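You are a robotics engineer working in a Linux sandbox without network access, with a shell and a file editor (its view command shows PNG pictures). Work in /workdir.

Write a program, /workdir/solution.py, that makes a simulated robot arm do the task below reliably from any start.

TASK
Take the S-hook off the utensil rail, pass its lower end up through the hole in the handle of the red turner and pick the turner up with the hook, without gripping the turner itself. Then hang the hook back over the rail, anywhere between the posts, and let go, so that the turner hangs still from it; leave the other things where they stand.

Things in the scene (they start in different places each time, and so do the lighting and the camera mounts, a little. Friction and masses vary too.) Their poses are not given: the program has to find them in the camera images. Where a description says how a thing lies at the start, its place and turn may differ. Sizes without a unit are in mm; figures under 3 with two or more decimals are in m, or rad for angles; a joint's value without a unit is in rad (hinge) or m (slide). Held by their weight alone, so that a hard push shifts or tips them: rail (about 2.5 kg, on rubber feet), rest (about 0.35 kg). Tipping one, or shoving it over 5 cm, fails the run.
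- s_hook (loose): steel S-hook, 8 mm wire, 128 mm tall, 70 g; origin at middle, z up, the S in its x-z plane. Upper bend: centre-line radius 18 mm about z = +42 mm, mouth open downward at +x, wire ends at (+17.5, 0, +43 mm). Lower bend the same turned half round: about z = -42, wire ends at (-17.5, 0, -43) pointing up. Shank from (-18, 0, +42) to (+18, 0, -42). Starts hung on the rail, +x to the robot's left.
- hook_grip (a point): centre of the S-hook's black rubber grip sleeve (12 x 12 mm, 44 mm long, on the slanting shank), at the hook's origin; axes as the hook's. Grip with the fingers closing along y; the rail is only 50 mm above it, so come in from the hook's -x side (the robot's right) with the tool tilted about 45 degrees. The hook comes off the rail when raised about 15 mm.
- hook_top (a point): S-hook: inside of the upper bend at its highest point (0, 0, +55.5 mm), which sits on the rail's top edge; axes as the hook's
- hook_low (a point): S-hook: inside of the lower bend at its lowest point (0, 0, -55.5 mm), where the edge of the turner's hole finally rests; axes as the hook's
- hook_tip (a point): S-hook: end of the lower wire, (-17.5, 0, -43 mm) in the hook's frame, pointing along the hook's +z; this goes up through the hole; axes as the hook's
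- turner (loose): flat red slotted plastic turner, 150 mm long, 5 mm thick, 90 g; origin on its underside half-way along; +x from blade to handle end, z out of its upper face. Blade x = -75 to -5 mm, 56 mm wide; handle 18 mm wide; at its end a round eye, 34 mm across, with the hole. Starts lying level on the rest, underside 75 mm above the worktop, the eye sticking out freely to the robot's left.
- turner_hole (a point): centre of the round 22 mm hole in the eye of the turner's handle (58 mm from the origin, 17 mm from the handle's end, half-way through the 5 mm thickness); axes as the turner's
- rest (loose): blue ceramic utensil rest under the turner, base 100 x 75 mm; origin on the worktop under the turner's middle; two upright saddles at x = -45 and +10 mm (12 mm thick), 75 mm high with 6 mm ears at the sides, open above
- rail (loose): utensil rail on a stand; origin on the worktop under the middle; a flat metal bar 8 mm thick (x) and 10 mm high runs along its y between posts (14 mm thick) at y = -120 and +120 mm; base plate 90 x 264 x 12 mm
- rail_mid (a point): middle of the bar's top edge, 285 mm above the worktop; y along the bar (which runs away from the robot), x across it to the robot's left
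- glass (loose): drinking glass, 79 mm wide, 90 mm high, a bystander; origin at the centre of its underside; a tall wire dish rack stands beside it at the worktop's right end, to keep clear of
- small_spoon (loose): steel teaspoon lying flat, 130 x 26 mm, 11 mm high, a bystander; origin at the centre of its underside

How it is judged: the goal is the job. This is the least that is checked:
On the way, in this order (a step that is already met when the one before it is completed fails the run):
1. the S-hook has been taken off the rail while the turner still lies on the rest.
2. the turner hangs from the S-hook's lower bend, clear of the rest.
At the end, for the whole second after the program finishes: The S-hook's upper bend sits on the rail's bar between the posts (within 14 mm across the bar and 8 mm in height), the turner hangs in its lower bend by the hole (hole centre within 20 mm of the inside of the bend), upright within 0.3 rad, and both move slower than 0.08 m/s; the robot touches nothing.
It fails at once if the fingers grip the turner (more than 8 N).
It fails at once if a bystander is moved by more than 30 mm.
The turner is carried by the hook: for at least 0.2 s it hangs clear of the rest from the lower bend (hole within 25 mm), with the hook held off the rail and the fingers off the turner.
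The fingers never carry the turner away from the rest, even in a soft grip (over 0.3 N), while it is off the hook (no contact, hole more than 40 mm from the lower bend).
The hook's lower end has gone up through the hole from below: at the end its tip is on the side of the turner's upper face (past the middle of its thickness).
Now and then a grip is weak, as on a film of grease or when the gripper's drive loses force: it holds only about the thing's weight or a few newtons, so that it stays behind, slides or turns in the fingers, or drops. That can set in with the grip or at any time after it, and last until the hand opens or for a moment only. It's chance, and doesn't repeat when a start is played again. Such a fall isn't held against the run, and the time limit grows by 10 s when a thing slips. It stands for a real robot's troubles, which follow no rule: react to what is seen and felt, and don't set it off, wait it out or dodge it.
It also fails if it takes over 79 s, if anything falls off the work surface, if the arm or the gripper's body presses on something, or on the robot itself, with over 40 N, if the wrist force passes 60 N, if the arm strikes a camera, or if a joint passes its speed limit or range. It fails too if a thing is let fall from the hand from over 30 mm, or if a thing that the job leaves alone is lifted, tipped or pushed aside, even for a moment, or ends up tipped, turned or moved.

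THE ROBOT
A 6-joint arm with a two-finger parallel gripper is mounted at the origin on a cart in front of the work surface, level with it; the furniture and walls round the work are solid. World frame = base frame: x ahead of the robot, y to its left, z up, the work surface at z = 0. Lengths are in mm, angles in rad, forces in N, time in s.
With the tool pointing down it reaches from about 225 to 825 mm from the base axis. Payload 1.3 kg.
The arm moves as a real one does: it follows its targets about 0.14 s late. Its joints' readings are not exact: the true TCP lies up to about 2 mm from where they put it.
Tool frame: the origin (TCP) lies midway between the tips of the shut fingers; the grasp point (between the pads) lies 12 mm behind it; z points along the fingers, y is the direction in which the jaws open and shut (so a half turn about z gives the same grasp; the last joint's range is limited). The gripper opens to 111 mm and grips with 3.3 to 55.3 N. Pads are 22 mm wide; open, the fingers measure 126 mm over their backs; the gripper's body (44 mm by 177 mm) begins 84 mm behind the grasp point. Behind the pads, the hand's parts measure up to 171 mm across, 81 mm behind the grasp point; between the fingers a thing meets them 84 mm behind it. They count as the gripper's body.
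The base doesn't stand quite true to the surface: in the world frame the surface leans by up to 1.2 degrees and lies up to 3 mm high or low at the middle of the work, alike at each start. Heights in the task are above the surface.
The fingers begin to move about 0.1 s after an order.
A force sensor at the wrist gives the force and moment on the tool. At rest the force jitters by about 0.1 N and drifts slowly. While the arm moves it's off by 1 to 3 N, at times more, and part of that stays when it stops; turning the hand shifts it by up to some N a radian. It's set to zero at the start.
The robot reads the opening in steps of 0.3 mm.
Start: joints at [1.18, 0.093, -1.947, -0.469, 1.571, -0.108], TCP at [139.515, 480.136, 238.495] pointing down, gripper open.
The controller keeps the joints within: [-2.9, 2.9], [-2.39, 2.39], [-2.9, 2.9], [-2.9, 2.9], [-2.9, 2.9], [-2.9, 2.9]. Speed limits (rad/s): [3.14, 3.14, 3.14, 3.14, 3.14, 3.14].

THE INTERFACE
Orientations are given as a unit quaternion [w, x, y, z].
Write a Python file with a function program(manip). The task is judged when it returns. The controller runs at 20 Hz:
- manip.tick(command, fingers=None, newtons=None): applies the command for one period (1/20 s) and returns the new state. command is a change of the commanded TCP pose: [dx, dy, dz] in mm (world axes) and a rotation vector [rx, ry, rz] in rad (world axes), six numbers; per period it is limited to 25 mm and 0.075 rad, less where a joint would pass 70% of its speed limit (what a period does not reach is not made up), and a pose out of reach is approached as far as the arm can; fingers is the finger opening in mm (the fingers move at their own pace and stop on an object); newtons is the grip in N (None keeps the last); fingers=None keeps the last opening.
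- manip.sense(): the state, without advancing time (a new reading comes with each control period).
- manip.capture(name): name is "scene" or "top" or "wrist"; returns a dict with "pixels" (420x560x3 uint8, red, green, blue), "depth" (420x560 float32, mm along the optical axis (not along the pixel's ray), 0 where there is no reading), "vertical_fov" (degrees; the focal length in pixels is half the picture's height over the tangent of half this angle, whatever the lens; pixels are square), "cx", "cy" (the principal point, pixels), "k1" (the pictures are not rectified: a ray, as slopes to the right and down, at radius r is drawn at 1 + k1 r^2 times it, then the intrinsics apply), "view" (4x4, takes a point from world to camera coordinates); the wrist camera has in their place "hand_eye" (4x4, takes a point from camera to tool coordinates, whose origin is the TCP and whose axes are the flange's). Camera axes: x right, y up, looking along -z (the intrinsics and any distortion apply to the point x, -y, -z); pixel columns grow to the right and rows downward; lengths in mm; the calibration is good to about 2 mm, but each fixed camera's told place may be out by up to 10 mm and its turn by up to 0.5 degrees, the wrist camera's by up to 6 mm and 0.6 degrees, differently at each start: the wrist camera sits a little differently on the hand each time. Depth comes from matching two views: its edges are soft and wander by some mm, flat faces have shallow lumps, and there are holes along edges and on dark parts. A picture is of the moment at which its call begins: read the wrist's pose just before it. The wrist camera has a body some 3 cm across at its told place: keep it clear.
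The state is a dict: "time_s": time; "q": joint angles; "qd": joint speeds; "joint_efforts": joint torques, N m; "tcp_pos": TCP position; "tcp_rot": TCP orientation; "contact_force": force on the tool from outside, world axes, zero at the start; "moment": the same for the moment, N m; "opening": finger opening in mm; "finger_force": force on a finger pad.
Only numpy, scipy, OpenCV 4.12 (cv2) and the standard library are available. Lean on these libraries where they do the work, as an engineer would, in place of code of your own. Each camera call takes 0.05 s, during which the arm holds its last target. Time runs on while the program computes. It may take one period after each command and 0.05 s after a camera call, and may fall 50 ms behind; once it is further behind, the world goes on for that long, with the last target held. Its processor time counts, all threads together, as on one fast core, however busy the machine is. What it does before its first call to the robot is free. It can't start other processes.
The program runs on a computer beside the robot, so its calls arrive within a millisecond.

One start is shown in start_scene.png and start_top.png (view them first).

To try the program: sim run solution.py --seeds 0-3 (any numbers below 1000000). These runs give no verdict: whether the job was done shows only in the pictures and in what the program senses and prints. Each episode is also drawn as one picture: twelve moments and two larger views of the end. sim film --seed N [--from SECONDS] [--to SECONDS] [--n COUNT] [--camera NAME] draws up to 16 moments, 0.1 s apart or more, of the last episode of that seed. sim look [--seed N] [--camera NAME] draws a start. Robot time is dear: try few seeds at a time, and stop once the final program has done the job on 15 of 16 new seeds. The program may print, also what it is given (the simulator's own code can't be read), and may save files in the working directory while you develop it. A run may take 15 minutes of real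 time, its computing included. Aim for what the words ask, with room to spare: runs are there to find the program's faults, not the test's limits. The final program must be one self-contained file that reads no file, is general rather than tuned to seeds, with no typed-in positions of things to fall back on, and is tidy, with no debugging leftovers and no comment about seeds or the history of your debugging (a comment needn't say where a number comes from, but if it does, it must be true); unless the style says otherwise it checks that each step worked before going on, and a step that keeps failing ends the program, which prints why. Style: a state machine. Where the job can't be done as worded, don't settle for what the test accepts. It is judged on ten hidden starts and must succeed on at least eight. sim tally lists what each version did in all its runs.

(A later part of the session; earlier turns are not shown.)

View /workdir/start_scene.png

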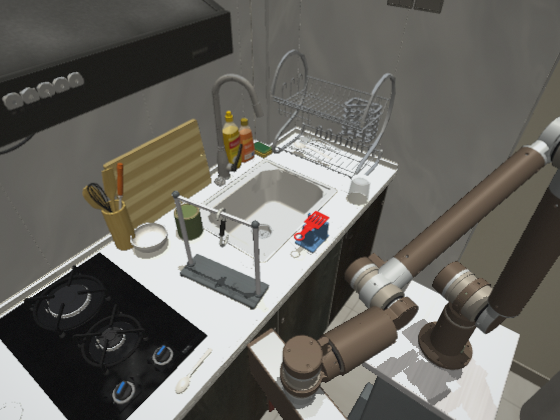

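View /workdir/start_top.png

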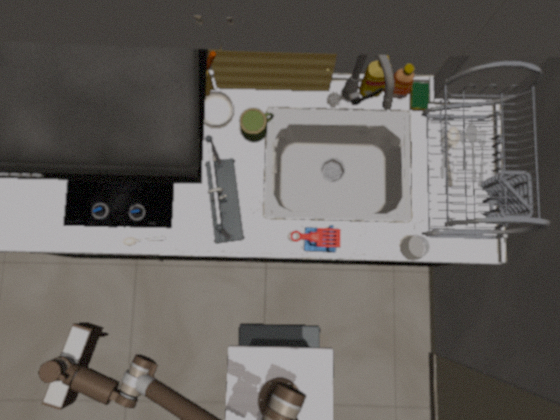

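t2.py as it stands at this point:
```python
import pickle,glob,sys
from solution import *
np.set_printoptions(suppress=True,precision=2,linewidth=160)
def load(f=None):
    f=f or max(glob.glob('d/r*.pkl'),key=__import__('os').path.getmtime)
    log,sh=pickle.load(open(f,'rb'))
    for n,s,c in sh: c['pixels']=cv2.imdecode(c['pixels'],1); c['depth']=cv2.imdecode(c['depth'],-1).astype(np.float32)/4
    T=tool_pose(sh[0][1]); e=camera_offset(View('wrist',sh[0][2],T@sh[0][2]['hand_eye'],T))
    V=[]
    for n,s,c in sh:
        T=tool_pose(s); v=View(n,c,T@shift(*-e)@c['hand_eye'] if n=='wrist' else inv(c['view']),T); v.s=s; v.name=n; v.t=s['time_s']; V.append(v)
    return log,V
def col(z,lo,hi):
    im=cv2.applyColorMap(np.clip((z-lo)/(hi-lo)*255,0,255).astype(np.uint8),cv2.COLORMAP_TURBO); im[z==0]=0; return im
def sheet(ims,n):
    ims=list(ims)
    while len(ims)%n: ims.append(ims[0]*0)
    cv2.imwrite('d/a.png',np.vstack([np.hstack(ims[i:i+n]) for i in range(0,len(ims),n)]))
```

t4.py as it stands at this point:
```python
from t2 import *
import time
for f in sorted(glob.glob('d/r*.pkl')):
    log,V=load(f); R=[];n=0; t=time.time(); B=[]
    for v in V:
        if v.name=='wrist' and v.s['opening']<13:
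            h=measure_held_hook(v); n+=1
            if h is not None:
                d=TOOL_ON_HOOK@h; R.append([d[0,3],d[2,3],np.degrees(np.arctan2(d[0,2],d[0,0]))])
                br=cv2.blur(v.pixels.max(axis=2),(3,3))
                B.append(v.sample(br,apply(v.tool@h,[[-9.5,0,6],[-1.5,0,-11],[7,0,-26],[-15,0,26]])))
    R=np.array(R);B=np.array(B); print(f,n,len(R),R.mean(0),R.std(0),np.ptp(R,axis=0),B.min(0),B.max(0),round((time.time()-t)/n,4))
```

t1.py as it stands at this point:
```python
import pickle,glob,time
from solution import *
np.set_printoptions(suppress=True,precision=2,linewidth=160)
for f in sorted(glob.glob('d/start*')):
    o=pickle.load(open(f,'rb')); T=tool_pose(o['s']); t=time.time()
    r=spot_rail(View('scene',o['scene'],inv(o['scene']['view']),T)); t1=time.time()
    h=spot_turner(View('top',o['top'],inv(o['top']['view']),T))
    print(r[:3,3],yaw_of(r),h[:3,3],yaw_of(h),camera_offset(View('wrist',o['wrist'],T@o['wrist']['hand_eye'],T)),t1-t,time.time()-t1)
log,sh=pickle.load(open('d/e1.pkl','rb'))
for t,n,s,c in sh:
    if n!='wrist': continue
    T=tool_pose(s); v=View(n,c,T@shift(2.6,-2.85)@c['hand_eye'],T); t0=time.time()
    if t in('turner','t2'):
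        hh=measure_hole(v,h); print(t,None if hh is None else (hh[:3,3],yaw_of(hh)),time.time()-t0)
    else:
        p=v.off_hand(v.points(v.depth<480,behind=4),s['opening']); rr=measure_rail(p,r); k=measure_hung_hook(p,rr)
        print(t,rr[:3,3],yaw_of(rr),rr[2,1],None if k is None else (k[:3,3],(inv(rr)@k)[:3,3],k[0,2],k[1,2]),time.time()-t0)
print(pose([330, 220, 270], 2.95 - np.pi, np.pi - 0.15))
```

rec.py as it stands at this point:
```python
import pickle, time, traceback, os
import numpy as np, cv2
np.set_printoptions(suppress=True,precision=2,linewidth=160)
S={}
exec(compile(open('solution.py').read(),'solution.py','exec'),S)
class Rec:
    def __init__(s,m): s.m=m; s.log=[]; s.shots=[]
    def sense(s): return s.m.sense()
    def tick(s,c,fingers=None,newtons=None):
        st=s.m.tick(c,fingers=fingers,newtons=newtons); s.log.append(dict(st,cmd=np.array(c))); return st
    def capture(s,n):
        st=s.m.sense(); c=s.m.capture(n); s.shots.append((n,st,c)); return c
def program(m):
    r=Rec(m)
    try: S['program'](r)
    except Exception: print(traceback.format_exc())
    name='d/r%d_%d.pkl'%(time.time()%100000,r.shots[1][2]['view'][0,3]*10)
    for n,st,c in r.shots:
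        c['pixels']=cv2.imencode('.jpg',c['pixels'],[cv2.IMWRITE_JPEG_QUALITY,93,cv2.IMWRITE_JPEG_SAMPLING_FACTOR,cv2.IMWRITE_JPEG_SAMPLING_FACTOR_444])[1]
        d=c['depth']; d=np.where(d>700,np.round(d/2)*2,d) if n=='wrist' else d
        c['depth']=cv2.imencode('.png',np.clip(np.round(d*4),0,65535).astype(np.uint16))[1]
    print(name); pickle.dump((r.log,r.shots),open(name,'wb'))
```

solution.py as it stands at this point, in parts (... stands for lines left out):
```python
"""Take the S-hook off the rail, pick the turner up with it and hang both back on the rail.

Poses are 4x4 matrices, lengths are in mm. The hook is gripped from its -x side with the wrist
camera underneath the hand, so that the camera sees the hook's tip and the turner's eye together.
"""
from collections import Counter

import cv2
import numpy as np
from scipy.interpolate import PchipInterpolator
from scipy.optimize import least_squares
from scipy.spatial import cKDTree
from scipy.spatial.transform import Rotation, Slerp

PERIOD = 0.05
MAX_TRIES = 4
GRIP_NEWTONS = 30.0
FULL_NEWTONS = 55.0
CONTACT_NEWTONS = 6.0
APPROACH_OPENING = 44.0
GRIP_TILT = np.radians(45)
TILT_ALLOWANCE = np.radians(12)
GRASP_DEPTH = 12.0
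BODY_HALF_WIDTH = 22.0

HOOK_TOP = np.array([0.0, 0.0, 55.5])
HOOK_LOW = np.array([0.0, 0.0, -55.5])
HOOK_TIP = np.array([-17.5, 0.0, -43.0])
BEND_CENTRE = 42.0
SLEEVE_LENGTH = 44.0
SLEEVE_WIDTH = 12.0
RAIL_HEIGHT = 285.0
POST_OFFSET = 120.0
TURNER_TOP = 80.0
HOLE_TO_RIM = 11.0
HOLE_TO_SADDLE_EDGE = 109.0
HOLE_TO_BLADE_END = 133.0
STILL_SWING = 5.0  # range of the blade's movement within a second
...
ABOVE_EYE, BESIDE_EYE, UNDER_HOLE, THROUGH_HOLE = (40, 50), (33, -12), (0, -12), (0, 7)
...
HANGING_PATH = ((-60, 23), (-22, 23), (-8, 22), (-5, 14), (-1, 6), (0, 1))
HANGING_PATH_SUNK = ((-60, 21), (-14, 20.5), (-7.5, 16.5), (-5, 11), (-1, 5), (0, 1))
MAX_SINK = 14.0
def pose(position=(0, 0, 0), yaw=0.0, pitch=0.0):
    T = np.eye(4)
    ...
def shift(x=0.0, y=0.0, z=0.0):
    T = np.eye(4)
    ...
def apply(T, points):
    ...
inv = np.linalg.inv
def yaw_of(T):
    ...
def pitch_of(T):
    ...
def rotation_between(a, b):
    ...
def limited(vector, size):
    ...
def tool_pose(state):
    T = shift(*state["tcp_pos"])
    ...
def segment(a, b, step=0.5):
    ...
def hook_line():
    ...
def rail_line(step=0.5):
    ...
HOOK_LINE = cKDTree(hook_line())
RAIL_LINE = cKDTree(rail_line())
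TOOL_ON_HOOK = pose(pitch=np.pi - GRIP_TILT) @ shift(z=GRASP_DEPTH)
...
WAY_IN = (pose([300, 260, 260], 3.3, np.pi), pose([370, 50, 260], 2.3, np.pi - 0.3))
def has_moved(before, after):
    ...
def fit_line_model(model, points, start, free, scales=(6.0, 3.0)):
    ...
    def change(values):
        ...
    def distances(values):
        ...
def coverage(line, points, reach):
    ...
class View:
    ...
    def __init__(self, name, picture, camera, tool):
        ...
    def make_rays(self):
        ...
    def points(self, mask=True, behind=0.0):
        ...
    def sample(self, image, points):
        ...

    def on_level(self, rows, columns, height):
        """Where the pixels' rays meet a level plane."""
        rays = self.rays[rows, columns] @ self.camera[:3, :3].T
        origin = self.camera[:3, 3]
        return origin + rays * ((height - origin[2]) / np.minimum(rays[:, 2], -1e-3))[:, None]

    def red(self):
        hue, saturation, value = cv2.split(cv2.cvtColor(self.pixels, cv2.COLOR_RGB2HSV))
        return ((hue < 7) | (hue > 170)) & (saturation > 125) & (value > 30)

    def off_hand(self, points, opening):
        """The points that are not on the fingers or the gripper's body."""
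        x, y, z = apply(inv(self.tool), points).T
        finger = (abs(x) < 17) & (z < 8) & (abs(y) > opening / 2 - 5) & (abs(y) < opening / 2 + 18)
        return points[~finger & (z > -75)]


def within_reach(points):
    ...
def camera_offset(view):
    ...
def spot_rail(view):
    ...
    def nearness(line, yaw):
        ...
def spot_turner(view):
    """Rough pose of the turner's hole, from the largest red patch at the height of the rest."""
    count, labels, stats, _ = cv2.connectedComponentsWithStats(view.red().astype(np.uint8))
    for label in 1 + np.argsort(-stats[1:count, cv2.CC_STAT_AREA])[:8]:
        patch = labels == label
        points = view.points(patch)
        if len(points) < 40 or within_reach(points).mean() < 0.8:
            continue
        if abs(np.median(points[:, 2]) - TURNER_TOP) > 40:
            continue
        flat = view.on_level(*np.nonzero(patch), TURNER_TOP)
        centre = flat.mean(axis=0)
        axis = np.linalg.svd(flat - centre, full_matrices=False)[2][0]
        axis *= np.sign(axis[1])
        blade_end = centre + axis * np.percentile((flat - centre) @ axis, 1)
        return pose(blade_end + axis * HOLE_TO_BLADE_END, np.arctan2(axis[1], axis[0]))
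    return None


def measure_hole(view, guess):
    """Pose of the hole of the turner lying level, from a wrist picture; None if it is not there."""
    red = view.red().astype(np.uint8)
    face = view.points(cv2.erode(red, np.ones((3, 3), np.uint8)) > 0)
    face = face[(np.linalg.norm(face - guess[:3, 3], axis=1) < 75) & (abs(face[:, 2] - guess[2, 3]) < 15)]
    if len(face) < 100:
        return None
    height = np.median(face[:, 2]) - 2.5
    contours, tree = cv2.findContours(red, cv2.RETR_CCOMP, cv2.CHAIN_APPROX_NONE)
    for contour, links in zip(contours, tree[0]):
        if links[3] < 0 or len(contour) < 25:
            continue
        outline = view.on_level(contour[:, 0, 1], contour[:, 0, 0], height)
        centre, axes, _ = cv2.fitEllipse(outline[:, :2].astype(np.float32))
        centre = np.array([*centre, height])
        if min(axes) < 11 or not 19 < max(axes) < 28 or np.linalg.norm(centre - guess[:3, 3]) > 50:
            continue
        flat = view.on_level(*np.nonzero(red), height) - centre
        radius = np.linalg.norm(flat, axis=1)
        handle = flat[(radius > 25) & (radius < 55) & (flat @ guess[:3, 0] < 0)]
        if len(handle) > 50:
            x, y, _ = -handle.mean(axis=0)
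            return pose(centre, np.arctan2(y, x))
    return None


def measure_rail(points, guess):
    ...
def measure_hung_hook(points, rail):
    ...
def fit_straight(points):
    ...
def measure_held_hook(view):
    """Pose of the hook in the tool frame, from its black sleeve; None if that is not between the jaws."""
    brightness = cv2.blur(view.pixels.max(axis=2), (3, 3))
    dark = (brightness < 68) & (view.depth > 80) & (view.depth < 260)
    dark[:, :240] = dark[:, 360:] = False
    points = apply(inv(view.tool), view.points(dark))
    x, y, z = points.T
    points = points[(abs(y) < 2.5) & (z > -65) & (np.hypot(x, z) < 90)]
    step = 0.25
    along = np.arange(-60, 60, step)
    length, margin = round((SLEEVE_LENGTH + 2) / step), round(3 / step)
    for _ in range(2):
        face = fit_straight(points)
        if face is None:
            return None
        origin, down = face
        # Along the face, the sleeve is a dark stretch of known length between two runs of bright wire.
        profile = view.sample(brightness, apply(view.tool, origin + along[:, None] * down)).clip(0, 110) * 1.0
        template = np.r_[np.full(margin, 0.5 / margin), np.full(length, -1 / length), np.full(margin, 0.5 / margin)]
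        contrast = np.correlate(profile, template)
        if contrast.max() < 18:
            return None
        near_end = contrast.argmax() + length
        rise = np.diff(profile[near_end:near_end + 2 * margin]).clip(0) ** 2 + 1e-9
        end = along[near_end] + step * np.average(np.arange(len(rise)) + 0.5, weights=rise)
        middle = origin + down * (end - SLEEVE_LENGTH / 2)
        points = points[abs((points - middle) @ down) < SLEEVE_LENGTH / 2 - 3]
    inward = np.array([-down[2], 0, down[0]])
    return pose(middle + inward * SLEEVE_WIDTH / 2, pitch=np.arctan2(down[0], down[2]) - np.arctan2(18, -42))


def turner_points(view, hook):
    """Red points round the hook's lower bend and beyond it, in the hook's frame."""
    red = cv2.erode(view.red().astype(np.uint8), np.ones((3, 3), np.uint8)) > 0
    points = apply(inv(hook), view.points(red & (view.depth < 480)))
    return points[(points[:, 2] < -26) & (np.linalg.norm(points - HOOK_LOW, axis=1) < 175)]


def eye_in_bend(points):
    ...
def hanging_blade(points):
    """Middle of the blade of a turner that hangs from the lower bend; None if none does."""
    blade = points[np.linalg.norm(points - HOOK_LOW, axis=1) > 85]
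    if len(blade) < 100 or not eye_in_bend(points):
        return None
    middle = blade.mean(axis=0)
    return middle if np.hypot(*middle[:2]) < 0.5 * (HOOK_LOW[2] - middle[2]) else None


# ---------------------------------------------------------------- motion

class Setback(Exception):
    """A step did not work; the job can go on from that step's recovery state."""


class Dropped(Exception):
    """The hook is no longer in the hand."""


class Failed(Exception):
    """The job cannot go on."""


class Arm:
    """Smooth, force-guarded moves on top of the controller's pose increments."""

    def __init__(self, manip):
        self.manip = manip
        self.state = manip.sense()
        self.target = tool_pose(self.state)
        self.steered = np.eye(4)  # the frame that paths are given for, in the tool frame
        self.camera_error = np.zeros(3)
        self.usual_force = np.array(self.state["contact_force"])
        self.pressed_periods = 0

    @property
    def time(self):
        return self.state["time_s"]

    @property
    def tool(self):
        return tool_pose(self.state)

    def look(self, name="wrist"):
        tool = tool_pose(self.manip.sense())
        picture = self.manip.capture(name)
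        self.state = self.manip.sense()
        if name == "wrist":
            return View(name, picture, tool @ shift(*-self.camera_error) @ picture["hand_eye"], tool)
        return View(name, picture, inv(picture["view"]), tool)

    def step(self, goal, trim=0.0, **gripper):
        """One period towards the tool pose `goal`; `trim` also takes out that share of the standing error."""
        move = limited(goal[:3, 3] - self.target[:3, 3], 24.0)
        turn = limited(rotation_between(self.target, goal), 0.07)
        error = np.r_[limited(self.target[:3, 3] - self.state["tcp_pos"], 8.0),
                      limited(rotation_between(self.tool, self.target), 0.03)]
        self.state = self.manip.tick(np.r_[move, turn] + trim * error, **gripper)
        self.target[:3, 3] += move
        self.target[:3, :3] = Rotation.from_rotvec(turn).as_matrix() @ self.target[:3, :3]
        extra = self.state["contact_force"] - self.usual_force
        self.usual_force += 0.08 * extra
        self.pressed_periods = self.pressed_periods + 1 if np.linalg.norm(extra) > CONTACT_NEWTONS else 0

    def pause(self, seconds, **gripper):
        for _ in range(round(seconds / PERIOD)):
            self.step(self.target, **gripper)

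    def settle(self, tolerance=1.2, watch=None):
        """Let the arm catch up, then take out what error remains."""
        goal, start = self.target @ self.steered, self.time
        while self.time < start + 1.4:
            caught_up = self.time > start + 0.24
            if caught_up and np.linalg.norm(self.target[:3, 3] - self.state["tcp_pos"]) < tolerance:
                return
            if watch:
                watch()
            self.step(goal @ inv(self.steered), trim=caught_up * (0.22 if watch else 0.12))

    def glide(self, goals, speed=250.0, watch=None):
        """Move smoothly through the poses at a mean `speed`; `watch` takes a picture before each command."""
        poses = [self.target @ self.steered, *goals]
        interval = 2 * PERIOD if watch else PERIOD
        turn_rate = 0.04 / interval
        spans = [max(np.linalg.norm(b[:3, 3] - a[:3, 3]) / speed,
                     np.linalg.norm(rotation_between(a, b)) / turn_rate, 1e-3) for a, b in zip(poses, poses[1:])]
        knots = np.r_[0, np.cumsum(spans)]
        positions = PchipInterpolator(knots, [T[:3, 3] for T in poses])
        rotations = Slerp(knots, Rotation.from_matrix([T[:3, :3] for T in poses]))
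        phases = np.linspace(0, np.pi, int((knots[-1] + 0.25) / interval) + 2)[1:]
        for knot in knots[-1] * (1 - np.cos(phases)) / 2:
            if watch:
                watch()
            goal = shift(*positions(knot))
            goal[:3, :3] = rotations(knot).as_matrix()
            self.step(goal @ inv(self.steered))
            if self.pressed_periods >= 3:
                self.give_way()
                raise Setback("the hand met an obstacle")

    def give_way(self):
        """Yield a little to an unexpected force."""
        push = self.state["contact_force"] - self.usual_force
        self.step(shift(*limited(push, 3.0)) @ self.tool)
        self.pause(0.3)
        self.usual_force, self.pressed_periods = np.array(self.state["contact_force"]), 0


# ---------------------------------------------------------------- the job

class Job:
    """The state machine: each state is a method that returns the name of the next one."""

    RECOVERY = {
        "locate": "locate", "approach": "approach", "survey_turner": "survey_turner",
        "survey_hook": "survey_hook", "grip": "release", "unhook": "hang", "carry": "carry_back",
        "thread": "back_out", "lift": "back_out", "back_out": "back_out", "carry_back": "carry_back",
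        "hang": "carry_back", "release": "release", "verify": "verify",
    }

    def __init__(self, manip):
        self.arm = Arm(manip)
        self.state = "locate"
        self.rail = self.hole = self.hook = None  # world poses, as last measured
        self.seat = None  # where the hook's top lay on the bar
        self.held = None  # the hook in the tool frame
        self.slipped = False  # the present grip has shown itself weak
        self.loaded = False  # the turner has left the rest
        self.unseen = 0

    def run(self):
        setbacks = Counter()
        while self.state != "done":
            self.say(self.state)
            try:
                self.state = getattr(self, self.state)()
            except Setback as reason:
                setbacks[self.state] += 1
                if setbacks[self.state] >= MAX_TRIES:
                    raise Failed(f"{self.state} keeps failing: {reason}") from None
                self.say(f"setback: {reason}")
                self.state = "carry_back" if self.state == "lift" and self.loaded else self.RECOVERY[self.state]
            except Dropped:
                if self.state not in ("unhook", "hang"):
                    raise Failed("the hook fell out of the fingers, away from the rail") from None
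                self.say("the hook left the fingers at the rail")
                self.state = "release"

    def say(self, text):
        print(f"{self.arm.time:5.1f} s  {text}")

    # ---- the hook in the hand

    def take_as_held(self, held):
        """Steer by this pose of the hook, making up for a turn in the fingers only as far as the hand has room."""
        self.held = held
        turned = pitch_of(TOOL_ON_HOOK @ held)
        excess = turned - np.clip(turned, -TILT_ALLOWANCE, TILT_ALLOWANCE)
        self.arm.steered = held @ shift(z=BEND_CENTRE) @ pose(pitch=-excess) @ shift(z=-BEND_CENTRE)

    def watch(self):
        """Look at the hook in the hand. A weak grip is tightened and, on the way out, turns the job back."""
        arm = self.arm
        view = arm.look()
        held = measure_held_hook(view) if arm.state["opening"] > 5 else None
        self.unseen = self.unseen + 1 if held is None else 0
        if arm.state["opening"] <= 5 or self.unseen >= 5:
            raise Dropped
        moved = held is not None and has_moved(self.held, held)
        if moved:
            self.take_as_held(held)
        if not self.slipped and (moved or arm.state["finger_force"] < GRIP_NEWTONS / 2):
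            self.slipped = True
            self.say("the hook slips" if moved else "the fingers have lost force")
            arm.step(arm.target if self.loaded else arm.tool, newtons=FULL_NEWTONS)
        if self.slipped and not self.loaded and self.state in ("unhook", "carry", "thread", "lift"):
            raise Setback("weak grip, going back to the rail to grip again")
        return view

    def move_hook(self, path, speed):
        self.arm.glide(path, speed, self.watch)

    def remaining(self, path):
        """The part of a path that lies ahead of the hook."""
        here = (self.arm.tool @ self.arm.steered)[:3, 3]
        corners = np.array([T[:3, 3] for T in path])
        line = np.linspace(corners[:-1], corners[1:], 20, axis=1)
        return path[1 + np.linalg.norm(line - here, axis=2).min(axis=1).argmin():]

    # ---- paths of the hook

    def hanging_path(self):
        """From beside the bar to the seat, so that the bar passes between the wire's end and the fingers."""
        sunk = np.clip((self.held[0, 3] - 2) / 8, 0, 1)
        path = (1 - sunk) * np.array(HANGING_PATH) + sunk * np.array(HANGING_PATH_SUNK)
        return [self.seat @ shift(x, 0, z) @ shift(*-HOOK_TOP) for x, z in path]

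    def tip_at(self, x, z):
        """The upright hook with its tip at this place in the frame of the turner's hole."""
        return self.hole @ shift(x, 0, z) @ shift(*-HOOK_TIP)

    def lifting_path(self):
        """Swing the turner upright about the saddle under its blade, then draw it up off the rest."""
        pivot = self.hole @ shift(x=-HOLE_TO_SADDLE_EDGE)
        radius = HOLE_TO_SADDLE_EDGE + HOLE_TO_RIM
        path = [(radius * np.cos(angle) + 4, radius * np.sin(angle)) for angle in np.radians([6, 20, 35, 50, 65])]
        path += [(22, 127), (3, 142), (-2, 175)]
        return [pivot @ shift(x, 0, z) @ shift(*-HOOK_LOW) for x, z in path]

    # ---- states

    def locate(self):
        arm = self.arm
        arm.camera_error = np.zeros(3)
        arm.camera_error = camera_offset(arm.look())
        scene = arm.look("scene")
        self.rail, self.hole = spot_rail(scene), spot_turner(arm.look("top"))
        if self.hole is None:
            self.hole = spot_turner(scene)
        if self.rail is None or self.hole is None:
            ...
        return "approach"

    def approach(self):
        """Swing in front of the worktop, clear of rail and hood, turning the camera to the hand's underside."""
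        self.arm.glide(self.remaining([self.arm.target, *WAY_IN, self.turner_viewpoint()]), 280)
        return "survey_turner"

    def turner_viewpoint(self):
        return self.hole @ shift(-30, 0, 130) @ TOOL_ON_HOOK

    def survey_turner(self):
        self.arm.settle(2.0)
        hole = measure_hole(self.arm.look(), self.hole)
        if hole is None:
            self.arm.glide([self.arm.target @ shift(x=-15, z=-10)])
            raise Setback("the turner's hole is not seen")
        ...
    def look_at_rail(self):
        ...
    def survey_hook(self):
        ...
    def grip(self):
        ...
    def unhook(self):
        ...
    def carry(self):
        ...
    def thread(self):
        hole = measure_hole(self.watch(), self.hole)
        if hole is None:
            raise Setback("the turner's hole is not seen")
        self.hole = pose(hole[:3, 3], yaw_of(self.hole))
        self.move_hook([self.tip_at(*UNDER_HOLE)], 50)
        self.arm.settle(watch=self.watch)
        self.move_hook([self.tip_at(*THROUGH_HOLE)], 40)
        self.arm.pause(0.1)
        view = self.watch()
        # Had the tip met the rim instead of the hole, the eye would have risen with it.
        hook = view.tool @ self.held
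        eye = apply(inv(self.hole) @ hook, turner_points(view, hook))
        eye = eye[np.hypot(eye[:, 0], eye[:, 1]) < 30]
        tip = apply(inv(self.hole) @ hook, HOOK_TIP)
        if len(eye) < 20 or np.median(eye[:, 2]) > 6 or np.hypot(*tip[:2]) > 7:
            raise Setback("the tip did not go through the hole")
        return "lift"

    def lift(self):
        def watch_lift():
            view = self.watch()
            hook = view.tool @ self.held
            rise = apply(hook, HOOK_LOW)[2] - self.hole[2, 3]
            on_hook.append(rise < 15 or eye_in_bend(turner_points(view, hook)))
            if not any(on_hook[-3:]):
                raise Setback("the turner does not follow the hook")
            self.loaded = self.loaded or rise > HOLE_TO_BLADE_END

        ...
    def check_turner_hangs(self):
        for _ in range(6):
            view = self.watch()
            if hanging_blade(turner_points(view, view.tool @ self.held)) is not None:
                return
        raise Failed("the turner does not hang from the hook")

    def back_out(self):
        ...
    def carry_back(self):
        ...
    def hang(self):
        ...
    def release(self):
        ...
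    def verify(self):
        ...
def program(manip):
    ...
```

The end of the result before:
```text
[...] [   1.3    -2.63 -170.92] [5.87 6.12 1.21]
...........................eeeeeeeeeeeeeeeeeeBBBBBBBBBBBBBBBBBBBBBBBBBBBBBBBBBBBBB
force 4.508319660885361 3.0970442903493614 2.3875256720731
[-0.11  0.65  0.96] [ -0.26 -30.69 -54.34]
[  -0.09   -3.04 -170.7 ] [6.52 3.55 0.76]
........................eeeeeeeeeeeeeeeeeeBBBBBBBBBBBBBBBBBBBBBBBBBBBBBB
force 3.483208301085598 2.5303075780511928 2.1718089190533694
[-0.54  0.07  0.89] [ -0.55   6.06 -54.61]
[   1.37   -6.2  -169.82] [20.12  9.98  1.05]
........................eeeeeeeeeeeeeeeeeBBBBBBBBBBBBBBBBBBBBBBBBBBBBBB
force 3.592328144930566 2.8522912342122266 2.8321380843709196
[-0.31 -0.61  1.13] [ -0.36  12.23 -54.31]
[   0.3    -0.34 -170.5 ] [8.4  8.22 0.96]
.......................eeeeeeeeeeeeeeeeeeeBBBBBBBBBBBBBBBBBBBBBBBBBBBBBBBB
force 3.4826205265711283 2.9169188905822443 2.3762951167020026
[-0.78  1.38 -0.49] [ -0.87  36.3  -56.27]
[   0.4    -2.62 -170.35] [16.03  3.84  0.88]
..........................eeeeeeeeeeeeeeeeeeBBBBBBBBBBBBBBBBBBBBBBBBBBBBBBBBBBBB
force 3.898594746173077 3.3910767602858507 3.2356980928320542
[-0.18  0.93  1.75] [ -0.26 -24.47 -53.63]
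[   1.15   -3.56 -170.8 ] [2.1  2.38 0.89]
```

```bash
cd /workdir; sed -i 's/self.arm.glide(self.remaining(\[self.arm.target, \*WAY_IN, self.turner_viewpoint()\]), 280)/self.arm.glide([*WAY_IN, self.hole @ shift(-30, 0, 130) @ TOOL_ON_HOOK], 280)/' solution.py; python3 - <<'E'
s=open('solution.py').read()
s=s.replace('''    def turner_viewpoint(self):
        return self.hole @ shift(-30, 0, 130) @ TOOL_ON_HOOK

''','')
open('solution.py','w').write(s)
E
rm d/r*.pkl; cat > brief.py <<'E'
import sys,re
o=''
for l in sys.stdin:
    m=re.match(r'\s+([\d.]+) s  (\w+)$',l)
    if m: o+=' %s@%s'%(m[2],m[1])
    elif 'drawn' in l or 'printed:' in l: pass
    else: o+=('\n' if not o.endswith('\n') else '')+l.replace("peaks (forces smoothed over 0.04 s; joint_speed as a share of its limit):","")
print(o)
E
sim run rec.py --seeds 7-10 | python3 brief.py
```

```text

seed 7: stopped at 36.83 s: the program stopped with an error, or used up its computing time (36.83 s, 0.17 s of it while the program computed)
   {'wrist_N': 3.98, 'joint_speed': 0.32}
    Traceback (most recent call last):
      File "/workdir/rec.py", line 22, in program
        print(name); pickle.dump((r.log,r.shots),open(name,'wb'))
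                     ~~~~~~~~~~~^^^^^^^^^^^^^^^^^^^^^^^^^^^^^^^^^
    OSError: [Errno 27] File too large
 locate@0.0 approach@0.1 survey_turner@4.0 survey_hook@4.8 grip@6.6 unhook@9.1 carry@11.0 thread@13.8 lift@16.1 carry_back@20.7 hang@24.3 release@26.6 verify@28.1
     33.5 s  setback: the turner still swings
 verify@33.5
     36.8 s  the turner hangs still from the hook on the rail
    d/r17317_4343.pkl
seed 8: ran (34.94 s, 1.49 s of it while the program computed)
   {'wrist_N': 1.98, 'joint_speed': 0.26}
 locate@0.0 approach@0.2 survey_turner@4.3 survey_hook@5.2 grip@7.3 unhook@9.9 carry@11.8 thread@15.4 lift@17.7 carry_back@22.3 hang@27.2 release@29.5 verify@31.0
     32.3 s  the turner hangs still from the hook on the rail
    d/r17383_4410.pkl
seed 9: ran (19.52 s, 0.77 s of it while the program computed)
   {'wrist_N': 1.83, 'joint_speed': 0.26}
 locate@0.0 approach@0.2 survey_turner@4.1 survey_hook@4.9 grip@6.6 unhook@9.1 carry@10.9 thread@14.0
     14.1 s  setback: the turner's hole is not seen
 back_out@14.1
     15.6 s  setback: the turner is not seen lying on the rest
 back_out@15.6
     16.3 s  setback: the turner is not seen lying on the rest
 back_out@16.3
     16.9 s  setback: the turner is not seen lying on the rest
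 back_out@16.9
     17.6 s  stopped: back_out keeps failing: the turner is not seen lying on the rest
    d/r17231_4312.pkl
seed 10: ran (36.34 s, 1.69 s of it while the program computed)
   {'wrist_N': 2.13, 'joint_speed': 0.31}
 locate@0.0 approach@0.2 survey_turner@4.4 survey_hook@5.2 grip@6.9 unhook@9.4 carry@11.3 thread@13.9 lift@16.2 carry_back@20.8 hang@24.5 release@26.8 verify@28.3
     33.5 s  the turner hangs still from the hook on the rail
    d/r17262_4349.pkl
4 run
```

```bash
cd /workdir; python3 - <<'E'
from t2 import *
log,V=load('d/r17231_4312.pkl'); ims=[]
for t in (4.9,14.05,15.5):
    v=min(V,key=lambda v:abs(v.t-t)); ims+=[v.pixels[...,::-1],np.dstack([v.red()*255]*3).astype(np.uint8)]
    if t>14: print(cv2.cvtColor(v.pixels,cv2.COLOR_RGB2HSV)[60:200:10,290])
sheet(ims,2)
E
```

View /workdir/d/a.png

```text
[[  0 165  96]
 [  1 161  90]
 [  2 135  96]
 [  1 120  87]
 [  2 113  81]
 [  2 104  88]
 [  2 105  92]
 [  0 100  92]
 [  0  89  97]
 [  1 105 104]
 [  0   0 186]
 [ 11  12 167]
 [  1 139 141]
 [ 70   5 160]]
[[ 24  14 186]
 [ 22  15 188]
 [  4  90  93]
 [  2 145 153]
 [ 27  15 187]
 [ 90   3 188]
 [  0   0 188]
 [  0   0 188]
 [ 38   6 158]
 [ 40   8 190]
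 [ 33  12 188]
 [ 25  19 173]
 [ 22  28 139]
 [ 24  20 127]]
```

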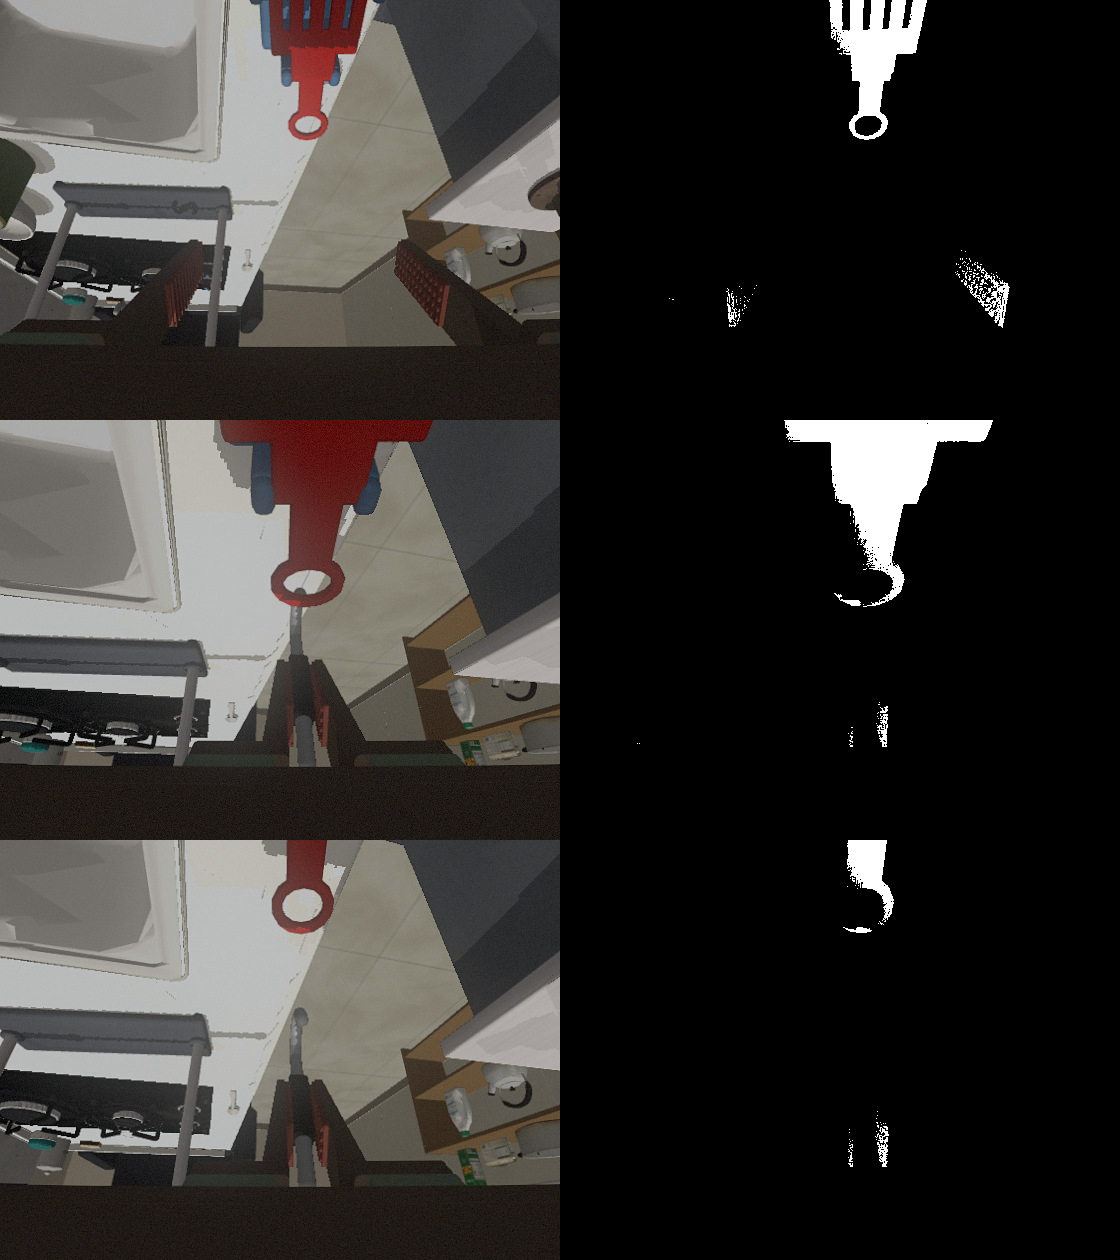

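```bash
cd /workdir; rm d/r17317*; python3 - <<'E'
s=open('rec.py').read()
s=s.replace("np.where(d>700,np.round(d/2)*2,d)","np.where(d>520,0,d)")
open('rec.py','w').write(s)
s=open('solution.py').read()
a=s.index('    def red(self):'); b=s.index('    def off_hand')
s=s[:a]+'''    @cached_property
    def red(self):
        """Mask of the red pixels, from colour differences, which glare leaves unchanged."""
        red, green, blue = cv2.split(cv2.GaussianBlur(self.pixels, (3, 3), 0).astype(np.int16))
        lead = red - np.maximum(green, blue)
        return ((lead > 17) & (2 * abs(green - blue) < lead)).astype(np.uint8)

'''+s[b:]
s=s.replace("view.red().astype(np.uint8)","view.red").replace("from collections import Counter\n","from collections import Counter\nfrom functools import cached_property\n")
a=s.index('    dark = (brightness < 68)'); b=s.index('    step = 0.25')
s=s[:a]+'''    near = (view.depth > 80) & (view.depth < 260) & (view.red == 0)
    near[:, :240] = near[:, 360:] = False
    points = apply(inv(view.tool), view.points(near))
    x, y, z = points.T
    between = (abs(y) < 2.5) & (z > -65) & (np.hypot(x, z) < 90)
    if between.sum() < 100:
        return None
    between_jaws, shade = points[between], brightness[near][between]
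    points = between_jaws[shade <= np.median(shade)]
    brightness = np.minimum(brightness, np.percentile(shade, 20) + 70).astype(np.float32)
'''+s[b:]
s=s.replace(".clip(0, 110) * 1.0","")
s=s.replace('''        points = points[abs((points - middle) @ down) < SLEEVE_LENGTH / 2 - 3]
''','''        points = between_jaws[abs((between_jaws - middle) @ down) < SLEEVE_LENGTH / 2 - 3]
''')
open('solution.py','w').write(s)
E
grep -n "red()" solution.py; sed -i 's/red()/red/' t5.py; python3 t4.py; python3 t1.py; cat > t6.py <<'E'
from t2 import *
for f in sorted(glob.glob('d/r*.pkl')):
    log,V=load(f); out=''; h=spot_turner(V[2]); h2=spot_turner(V[1]); hole=measure_hole(V[3],h); print(h[:3,3],yaw_of(h),h2 is None or h2[:3,3],hole[:3,3],yaw_of(hole))
    H=[]
    for v in V:
        if v.name=='wrist' and v.s['opening']<13:
            k=measure_held_hook(v); p=turner_points(v,v.tool@k); out+='B' if hanging_blade(p) is not None else 'e' if eye_in_bend(p) else '.'
            m=measure_hole(v,hole)
            if m is not None: out=out[:-1]+'o'; H.append((inv(hole)@m)[:3,3])
    print(out); print(np.array(H)[::3].T)
E
python3 t6.py
```

```text
d/r17231_4312.pkl 91 91 [1.   1.88 0.42] [0.12 0.13 0.31] [0.53 0.62 1.79] [33 45 79 65] [47 55 95 85] 0.0156
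d/r17262_4349.pkl 178 178 [-0.83  1.55  0.46] [0.14 0.16 0.46] [0.7  0.91 2.48] [10 12 73 74] [ 28  29 104 107] 0.0165
d/r17383_4410.pkl 200 200 [-0.2   1.29  0.24] [0.14 0.16 0.4 ] [0.73 0.81 2.08] [11 11 77 77] [ 24  24 102 105] 0.0164
[624. 168. 280.] 1.361356816555577 [480.65  24.4   80.  ] 1.6331399144899963 [-4.36  1.81  0.  ] 0.045884132385253906 0.04002857208251953
[624. 240. 280.] 1.7802358370342162 [467.67 -52.9   80.  ] 1.5377263237860244 [-1.84 -3.05  0.  ] 0.034684181213378906 0.006959438323974609
[648. 240. 280.] 1.6755160819145563 [478.46 -99.38  80.  ] 1.5133068324036767 [0.58 1.24 0.  ] 0.03466176986694336 0.006027936935424805
[648. 216. 280.] 1.361356816555577 [490.9  -47.41  80.  ] 1.565724347801856 [-2.82  2.91  0.  ] 0.03450751304626465 0.006615877151489258
turner (array([487.37, -44.13,  80.24]), np.float64(1.5578302170760334)) 0.005964994430541992
far [652.62 224.85 289.16] 1.3151888945910686 -0.013256861286500304 (array([621.1 , 233.09, 233.23]), array([ -0.02,  33.32, -55.5 ]), np.float64(0.0), np.float64(0.0)) 0.05692553520202637
near [650.87 224.33 289.02] 1.3157847255207908 -0.013390363536053067 (array([620.29, 232.31, 233.09]), array([ -0.02,  32.35, -55.5 ]), np.float64(0.0), np.float64(0.0)) 0.050776004791259766
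closed [649.39 224.68 288.34] 1.319429339153434 -0.031962052092644376 (array([618.7 , 232.56, 231.83]), array([ -0.04,  33.47, -55.47]), np.float64(0.0), np.float64(0.0)) 0.0507960319519043
side [648.72 224.07 288.38] 1.328408678498136 -0.013240548335095532 (array([618.46, 231.55, 232.46]), array([ -0.01,  31.91, -55.5 ]), np.float64(0.0), np.float64(0.0)) 0.05192899703979492
t2 (array([486.73, -45.64,  79.69]), np.float64(1.5398076150703999)) 0.0026133060455322266
[[ -0.97   0.19   0.15 330.  ]
 [  0.19   0.98  -0.03 220.  ]
 [ -0.15   0.    -0.99 270.  ]
 [  0.     0.     0.     1.  ]]
[475.69 -93.6   80.  ] 1.8009915739551066 [459.02 -90.25  80.  ] [465.82 -97.28  79.55] 1.7959486346084883
...........................................oooooooooooooooooooooooooooooooooooooooooooooooo
[[-0.32 -0.55 -0.65 -0.65 -0.67 -0.69 -0.08  0.33  0.1  -0.05 -0.04 -0.03 -0.02 -0.03 -0.02 -0.08]
 [ 0.65  0.45  0.4   0.45  0.37  0.44  0.33  0.39  0.49  0.48  0.55  0.52  0.55  0.56  0.54  0.54]
 [-0.28  0.05  0.31  0.4   0.42  0.41  0.28 -0.05 -0.3  -0.25 -0.31 -0.28 -0.32 -0.31 -0.32 -0.22]]
[479.18 -54.84  80.  ] 1.4964640159823843 [477.7  -56.77  80.  ] [481.49 -57.89  76.16] 1.4963179066877752
.......................................oooooooooooooooooooooooooooooooooooooooooooeeeeeeeeeeeeeeeeeBBBBBBBBBBBBBBBBBBBBBBBBBBBBBBBBBBBBBBBBBBBBBBBBBBBBBBBBBBBBBBBBBBBBBBBBBBBBBBB
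[[-0.18 -0.56 -0.84 -0.94 -0.96 -0.92 -0.8  -0.59 -0.76 -0.71 -0.59 -0.23  0.44  3.63  9.57]
 [ 1.    1.18  1.23  1.24  1.23  1.11  1.02  1.02  1.    0.93  0.89  0.82  0.8   0.84  0.9 ]
 [-0.57 -0.13  0.04  0.09  0.09  0.14  0.2   0.2   0.21  0.2   0.18  0.14  0.15  2.46  6.74]]
[ 481.31 -180.28   80.  ] 1.4919160573217898 [ 493.61 -190.23   80.  ] [ 482.3  -175.09   80.36] 1.4786305455318591
...............................................oooooooooooooooooooooooooooooooooooooooooooooeeeeeeeeeeeeeeeeeBBBBBBBBBBBBBBBBBBBBBBBBBBBBBBBBBBBBBBBBBBBBBBBBBBBBBBBBBBBBBBBBBBBBBBBBBBBBBBBBBBBBBBBBBBB
[[-0.81 -0.99 -1.36 -1.27 -1.29 -1.36 -1.27 -1.21 -1.02 -0.96 -0.82 -0.83 -0.75  0.56  5.09]
 [ 0.71  0.4   0.06 -0.03 -0.04  0.02 -0.14 -0.23 -0.25 -0.33 -0.24 -0.21 -0.1   0.06 -0.13]
 [-0.76 -0.49 -0.23 -0.19 -0.18 -0.17 -0.12 -0.01  0.01 -0.   -0.03 -0.07 -0.05  0.26  3.6 ]]
```

```bash
cd /workdir; cat > t7.py <<'E'
from t2 import *
log,V=load('d/r17383_4410.pkl')
P=np.vstack([V[1].points(),V[2].points()]); P=P[(P[:,0]>400)&(P[:,2]>30)&(P[:,2]<520)&((P[:,1]<-330)|(P[:,0]>770))]
t=cKDTree(P); P=P[t.query(P,6)[0][:,-1]<14]; t=cKDTree(P)
ax=[[0,0,1],[0,1,0],[0,-1,0],[0,1,0],[0,0,1],[0,-1,0]]
L=[[0,0,206.05],[0,0,410.59],[0,0,337.32],[0,53.68,0],[0,0,158.18],[0,-223.86,0]]
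M=np.array([[0,-1,0],[0,0,-1],[1,0,0.]])
def fk(q):
    R=np.eye(3);p=np.zeros(3);ps=[]
    for a,l,x in zip(ax,L,q): R=R@Rotation.from_rotvec(np.array(a)*x).as_matrix(); p=p+R@l; ps.append(p)
    T=shift(*p);T[:3,:3]=R@M; return T,ps
def clear(q):
    T,ps=fk(q); z=T[:3,2]
    links=np.vstack([segment(ps[2],ps[3],10),segment(ps[3],ps[4],10),segment(ps[4]-z*50,ps[5]-z*100,10)])
    d,i=t.query(links); hand=apply(T,[[70,-8,-165],[22,88,-100],[22,-88,-100],[22,88,-170],[22,-88,-170]]); e,j=t.query(hand)
    return d.min(),P[i[d.argmin()]],links[d.argmin()],e.min(),P[j[e.argmin()]]
print(fk(log[200]['q'])[0][:3,3],log[200]['tcp_pos'])
r=[clear(s['q']) for s in log]; print(min(r,key=lambda a:a[0]));print(min(r,key=lambda a:a[3]))
class J(Job):
    def __init__(s): pass
for hole in (pose([490,-190,80],1.85),pose([490,-190,80],1.57),pose([490,-190,80],1.3)):
    j=J(); j.hole=hole; q=log[400]['q']; r=[]
    for H in [j.tip_at(0,-12)]+j.lifting_path():
        G=H@TOOL_ON_HOOK
        q=least_squares(lambda q:np.r_[fk(q)[0][:3,3]-G[:3,3],200*rotation_between(fk(q)[0],G)],q).x; r.append(clear(q))
    print(np.array([a[0] for a in r]),np.array([a[3] for a in r]),q)
E
python3 t7.py
```

View /workdir/pics/film_16_8.png

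```bash
cd /workdir; ls pics
```

```text
[621.33 213.15 246.58] [621.34 213.16 246.59]
(np.float64(74.7890852572578), array([ 506.12, -475.17,  392.12]), array([ 457.39, -431.88,  428.79]), np.float64(43.498977635287304), array([ 506.4 , -448.15,  327.22]))
(np.float64(75.34392019034983), array([ 506.12, -475.17,  392.12]), array([ 457.1 , -435.01,  432.88]), np.float64(43.47604819011402), array([ 506.4 , -448.15,  327.22]))
[ 84.94  92.94  98.55 103.16  93.25  83.08  76.91  75.27  87.69] [101.7  125.67 110.24  91.75  76.69  67.5   59.39  53.58  49.55] [-0.74  0.67 -0.79  0.81  1.95  0.41]
[73.18 82.65 88.52 92.44 76.74 61.22 51.15 48.57 67.45] [ 83.95 111.44  96.53  74.42  52.6   34.17  12.64  11.83  25.19] [-0.82  0.51 -1.1   0.6   2.07  0.58]
[ 96.68 106.59 112.03 117.46 110.22 103.85  99.4   98.4  107.06] [ 81.99 112.66 106.28  91.25  78.3   61.43  43.63  40.75  35.52] [-0.9   0.34 -1.39  0.37  2.18  0.77]
```

```text
The path /workdir/pics/film_16_8.png does not exist. Please provide a valid path.
```

```text
film_14_1.png
film_14_2.png
film_14_3.png
film_14_4.png
film_14_5.png
film_14_6.png
film_18_10.png
film_18_7.png
film_18_8.png
film_18_9.png
film_5_0.png
film_6_0.png
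film_7_0.png
film_8_0.png
part_0_0.png
```

```bash
cd /workdir; python3 - <<'E'
s=open('solution.py').read()
a=s.index('    def lifting_path'); b=s.index('    # ---- states')
s=s[:a]+'''    def lifting_path(self):
        """Swing the turner upright about the saddle under its blade, then draw it up off the rest.

        The hook leans over on the way, which brings the hand upright and away from the dish rack.
        """
        pivot = self.hole @ shift(x=-HOLE_TO_SADDLE_EDGE)
        radius = HOLE_TO_SADDLE_EDGE + HOLE_TO_RIM
        path = [(radius * np.cos(angle) + 4, radius * np.sin(angle)) for angle in np.radians([6, 20, 35, 50, 65])]
        path += [(22, 127), (3, 142), (-2, 175)]
        leans = LIFTING_LEAN * np.array([0, 0.1, 0.3, 0.55, 0.8, 0.95, 1, 1])
        return [pivot @ shift(x, 0, z - HOOK_LOW[2] - BEND_CENTRE) @ pose(pitch=lean) @ shift(z=BEND_CENTRE)
                for (x, z), lean in zip(path, leans)]

'''+s[b:]
s=s.replace("GRASP_DEPTH = 12","LIFTING_LEAN = np.radians(22)\nGRASP_DEPTH = 12",1)
s=s.replace("self.hole @ shift(-30, 0, 130)","self.hole @ shift(z=130)")
s=s.replace('''    """Red points round the hook's lower bend and beyond it, in the hook's frame."""
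''','''    """Red points round the lower bend of an upright hook and beyond it, in the hook's frame."""
''')
s=s.replace('''    def move_hook(self''','''    def upright_hook(self, view):
        """An upright hook with its lower bend where that of the held one is."""
        hook = view.tool @ self.held
        return pose(apply(hook, [0, 0, -BEND_CENTRE]), yaw_of(hook)) @ shift(z=BEND_CENTRE)

    def move_hook(self''')
s=s.replace('''            hook = view.tool @ self.held
            rise =''','''            hook = self.upright_hook(view)
            rise =''')
s=s.replace("turner_points(view, view.tool @ self.held)","turner_points(view, self.upright_hook(view))")
s=s.replace('''        hook = view.tool @ self.held
        eye = apply''','''        hook = self.upright_hook(view)
        eye = apply''')
open('solution.py','w').write(s)
E
sed -i 's/\[j.tip_at(0,-12)\]/[hole@shift(z=130),j.tip_at(0,-12)]/' t7.py; python3 t7.py | tail -3; rm d/r*.pkl; sim run rec.py --seeds 8-11 | python3 brief.py
```

```text
[110.64  84.94  92.94 108.17 131.45 143.79 154.88 145.58 137.46 147.28] [ 96.08 101.7  125.67 111.13 100.36 101.04  98.85  94.15  95.71  96.82] [-0.67  0.4  -1.26  0.25  1.8   0.58]
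[101.08  73.18  82.65  99.58 122.93 136.2  148.24 141.13 132.42 142.55] [ 80.16  83.95 111.44  97.94  85.62  85.37  82.56  74.46  71.29  72.2 ] [-0.73  0.31 -1.42  0.12  1.87  0.8 ]
[123.69  96.68 106.59 119.99 141.23 152.61 162.4  152.06 144.67 154.16] [ 95.37  81.99 112.66 109.33  99.64 100.74 101.94  99.61  97.49 102.25] [-0.78  0.21 -1.58 -0.02  1.92  1.03]

seed 8: ran (34.23 s, 1.18 s of it while the program computed)
   {'wrist_N': 1.93, 'joint_speed': 0.26}
 locate@0.0 approach@0.2 survey_turner@4.3 survey_hook@5.2 grip@7.2 unhook@9.8 carry@11.7 thread@15.3 lift@17.6 carry_back@22.0 hang@26.8 release@29.1 verify@30.6
     31.9 s  the turner hangs still from the hook on the rail
    d/r17810_4410.pkl
seed 9: ran (37.53 s, 1.43 s of it while the program computed)
   {'wrist_N': 2.52, 'joint_speed': 0.26}
 locate@0.0 approach@0.1 survey_turner@4.0 survey_hook@4.8 grip@6.5 unhook@9.0 carry@10.8 thread@13.9 lift@16.2 carry_back@20.7 hang@24.4 release@26.7 verify@28.2
     33.6 s  setback: the turner still swings
 verify@33.6
     35.0 s  the turner hangs still from the hook on the rail
    d/r17833_4312.pkl
seed 10: ran (37.04 s, 1.34 s of it while the program computed)
   {'wrist_N': 2.12, 'joint_speed': 0.3}
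 locate@0.0 approach@0.2 survey_turner@4.3 survey_hook@5.2 grip@6.8 unhook@9.3 carry@11.2 thread@13.8 lift@16.1 carry_back@20.5 hang@24.1 release@26.4 verify@27.9
     33.3 s  setback: the turner still swings
 verify@33.3
     34.6 s  the turner hangs still from the hook on the rail
    d/r17684_4349.pkl
seed 11: ran (32.4 s, 1.15 s of it while the program computed)
   {'wrist_N': 2.09, 'joint_speed': 0.31}
 locate@0.0 approach@0.2 survey_turner@4.5 survey_hook@5.4 grip@6.7 unhook@9.4 carry@11.3 thread@13.5 lift@15.8 carry_back@20.2 hang@23.1 release@25.4 verify@26.9
     30.1 s  the turner hangs still from the hook on the rail
    d/r17749_4300.pkl
4 run
```

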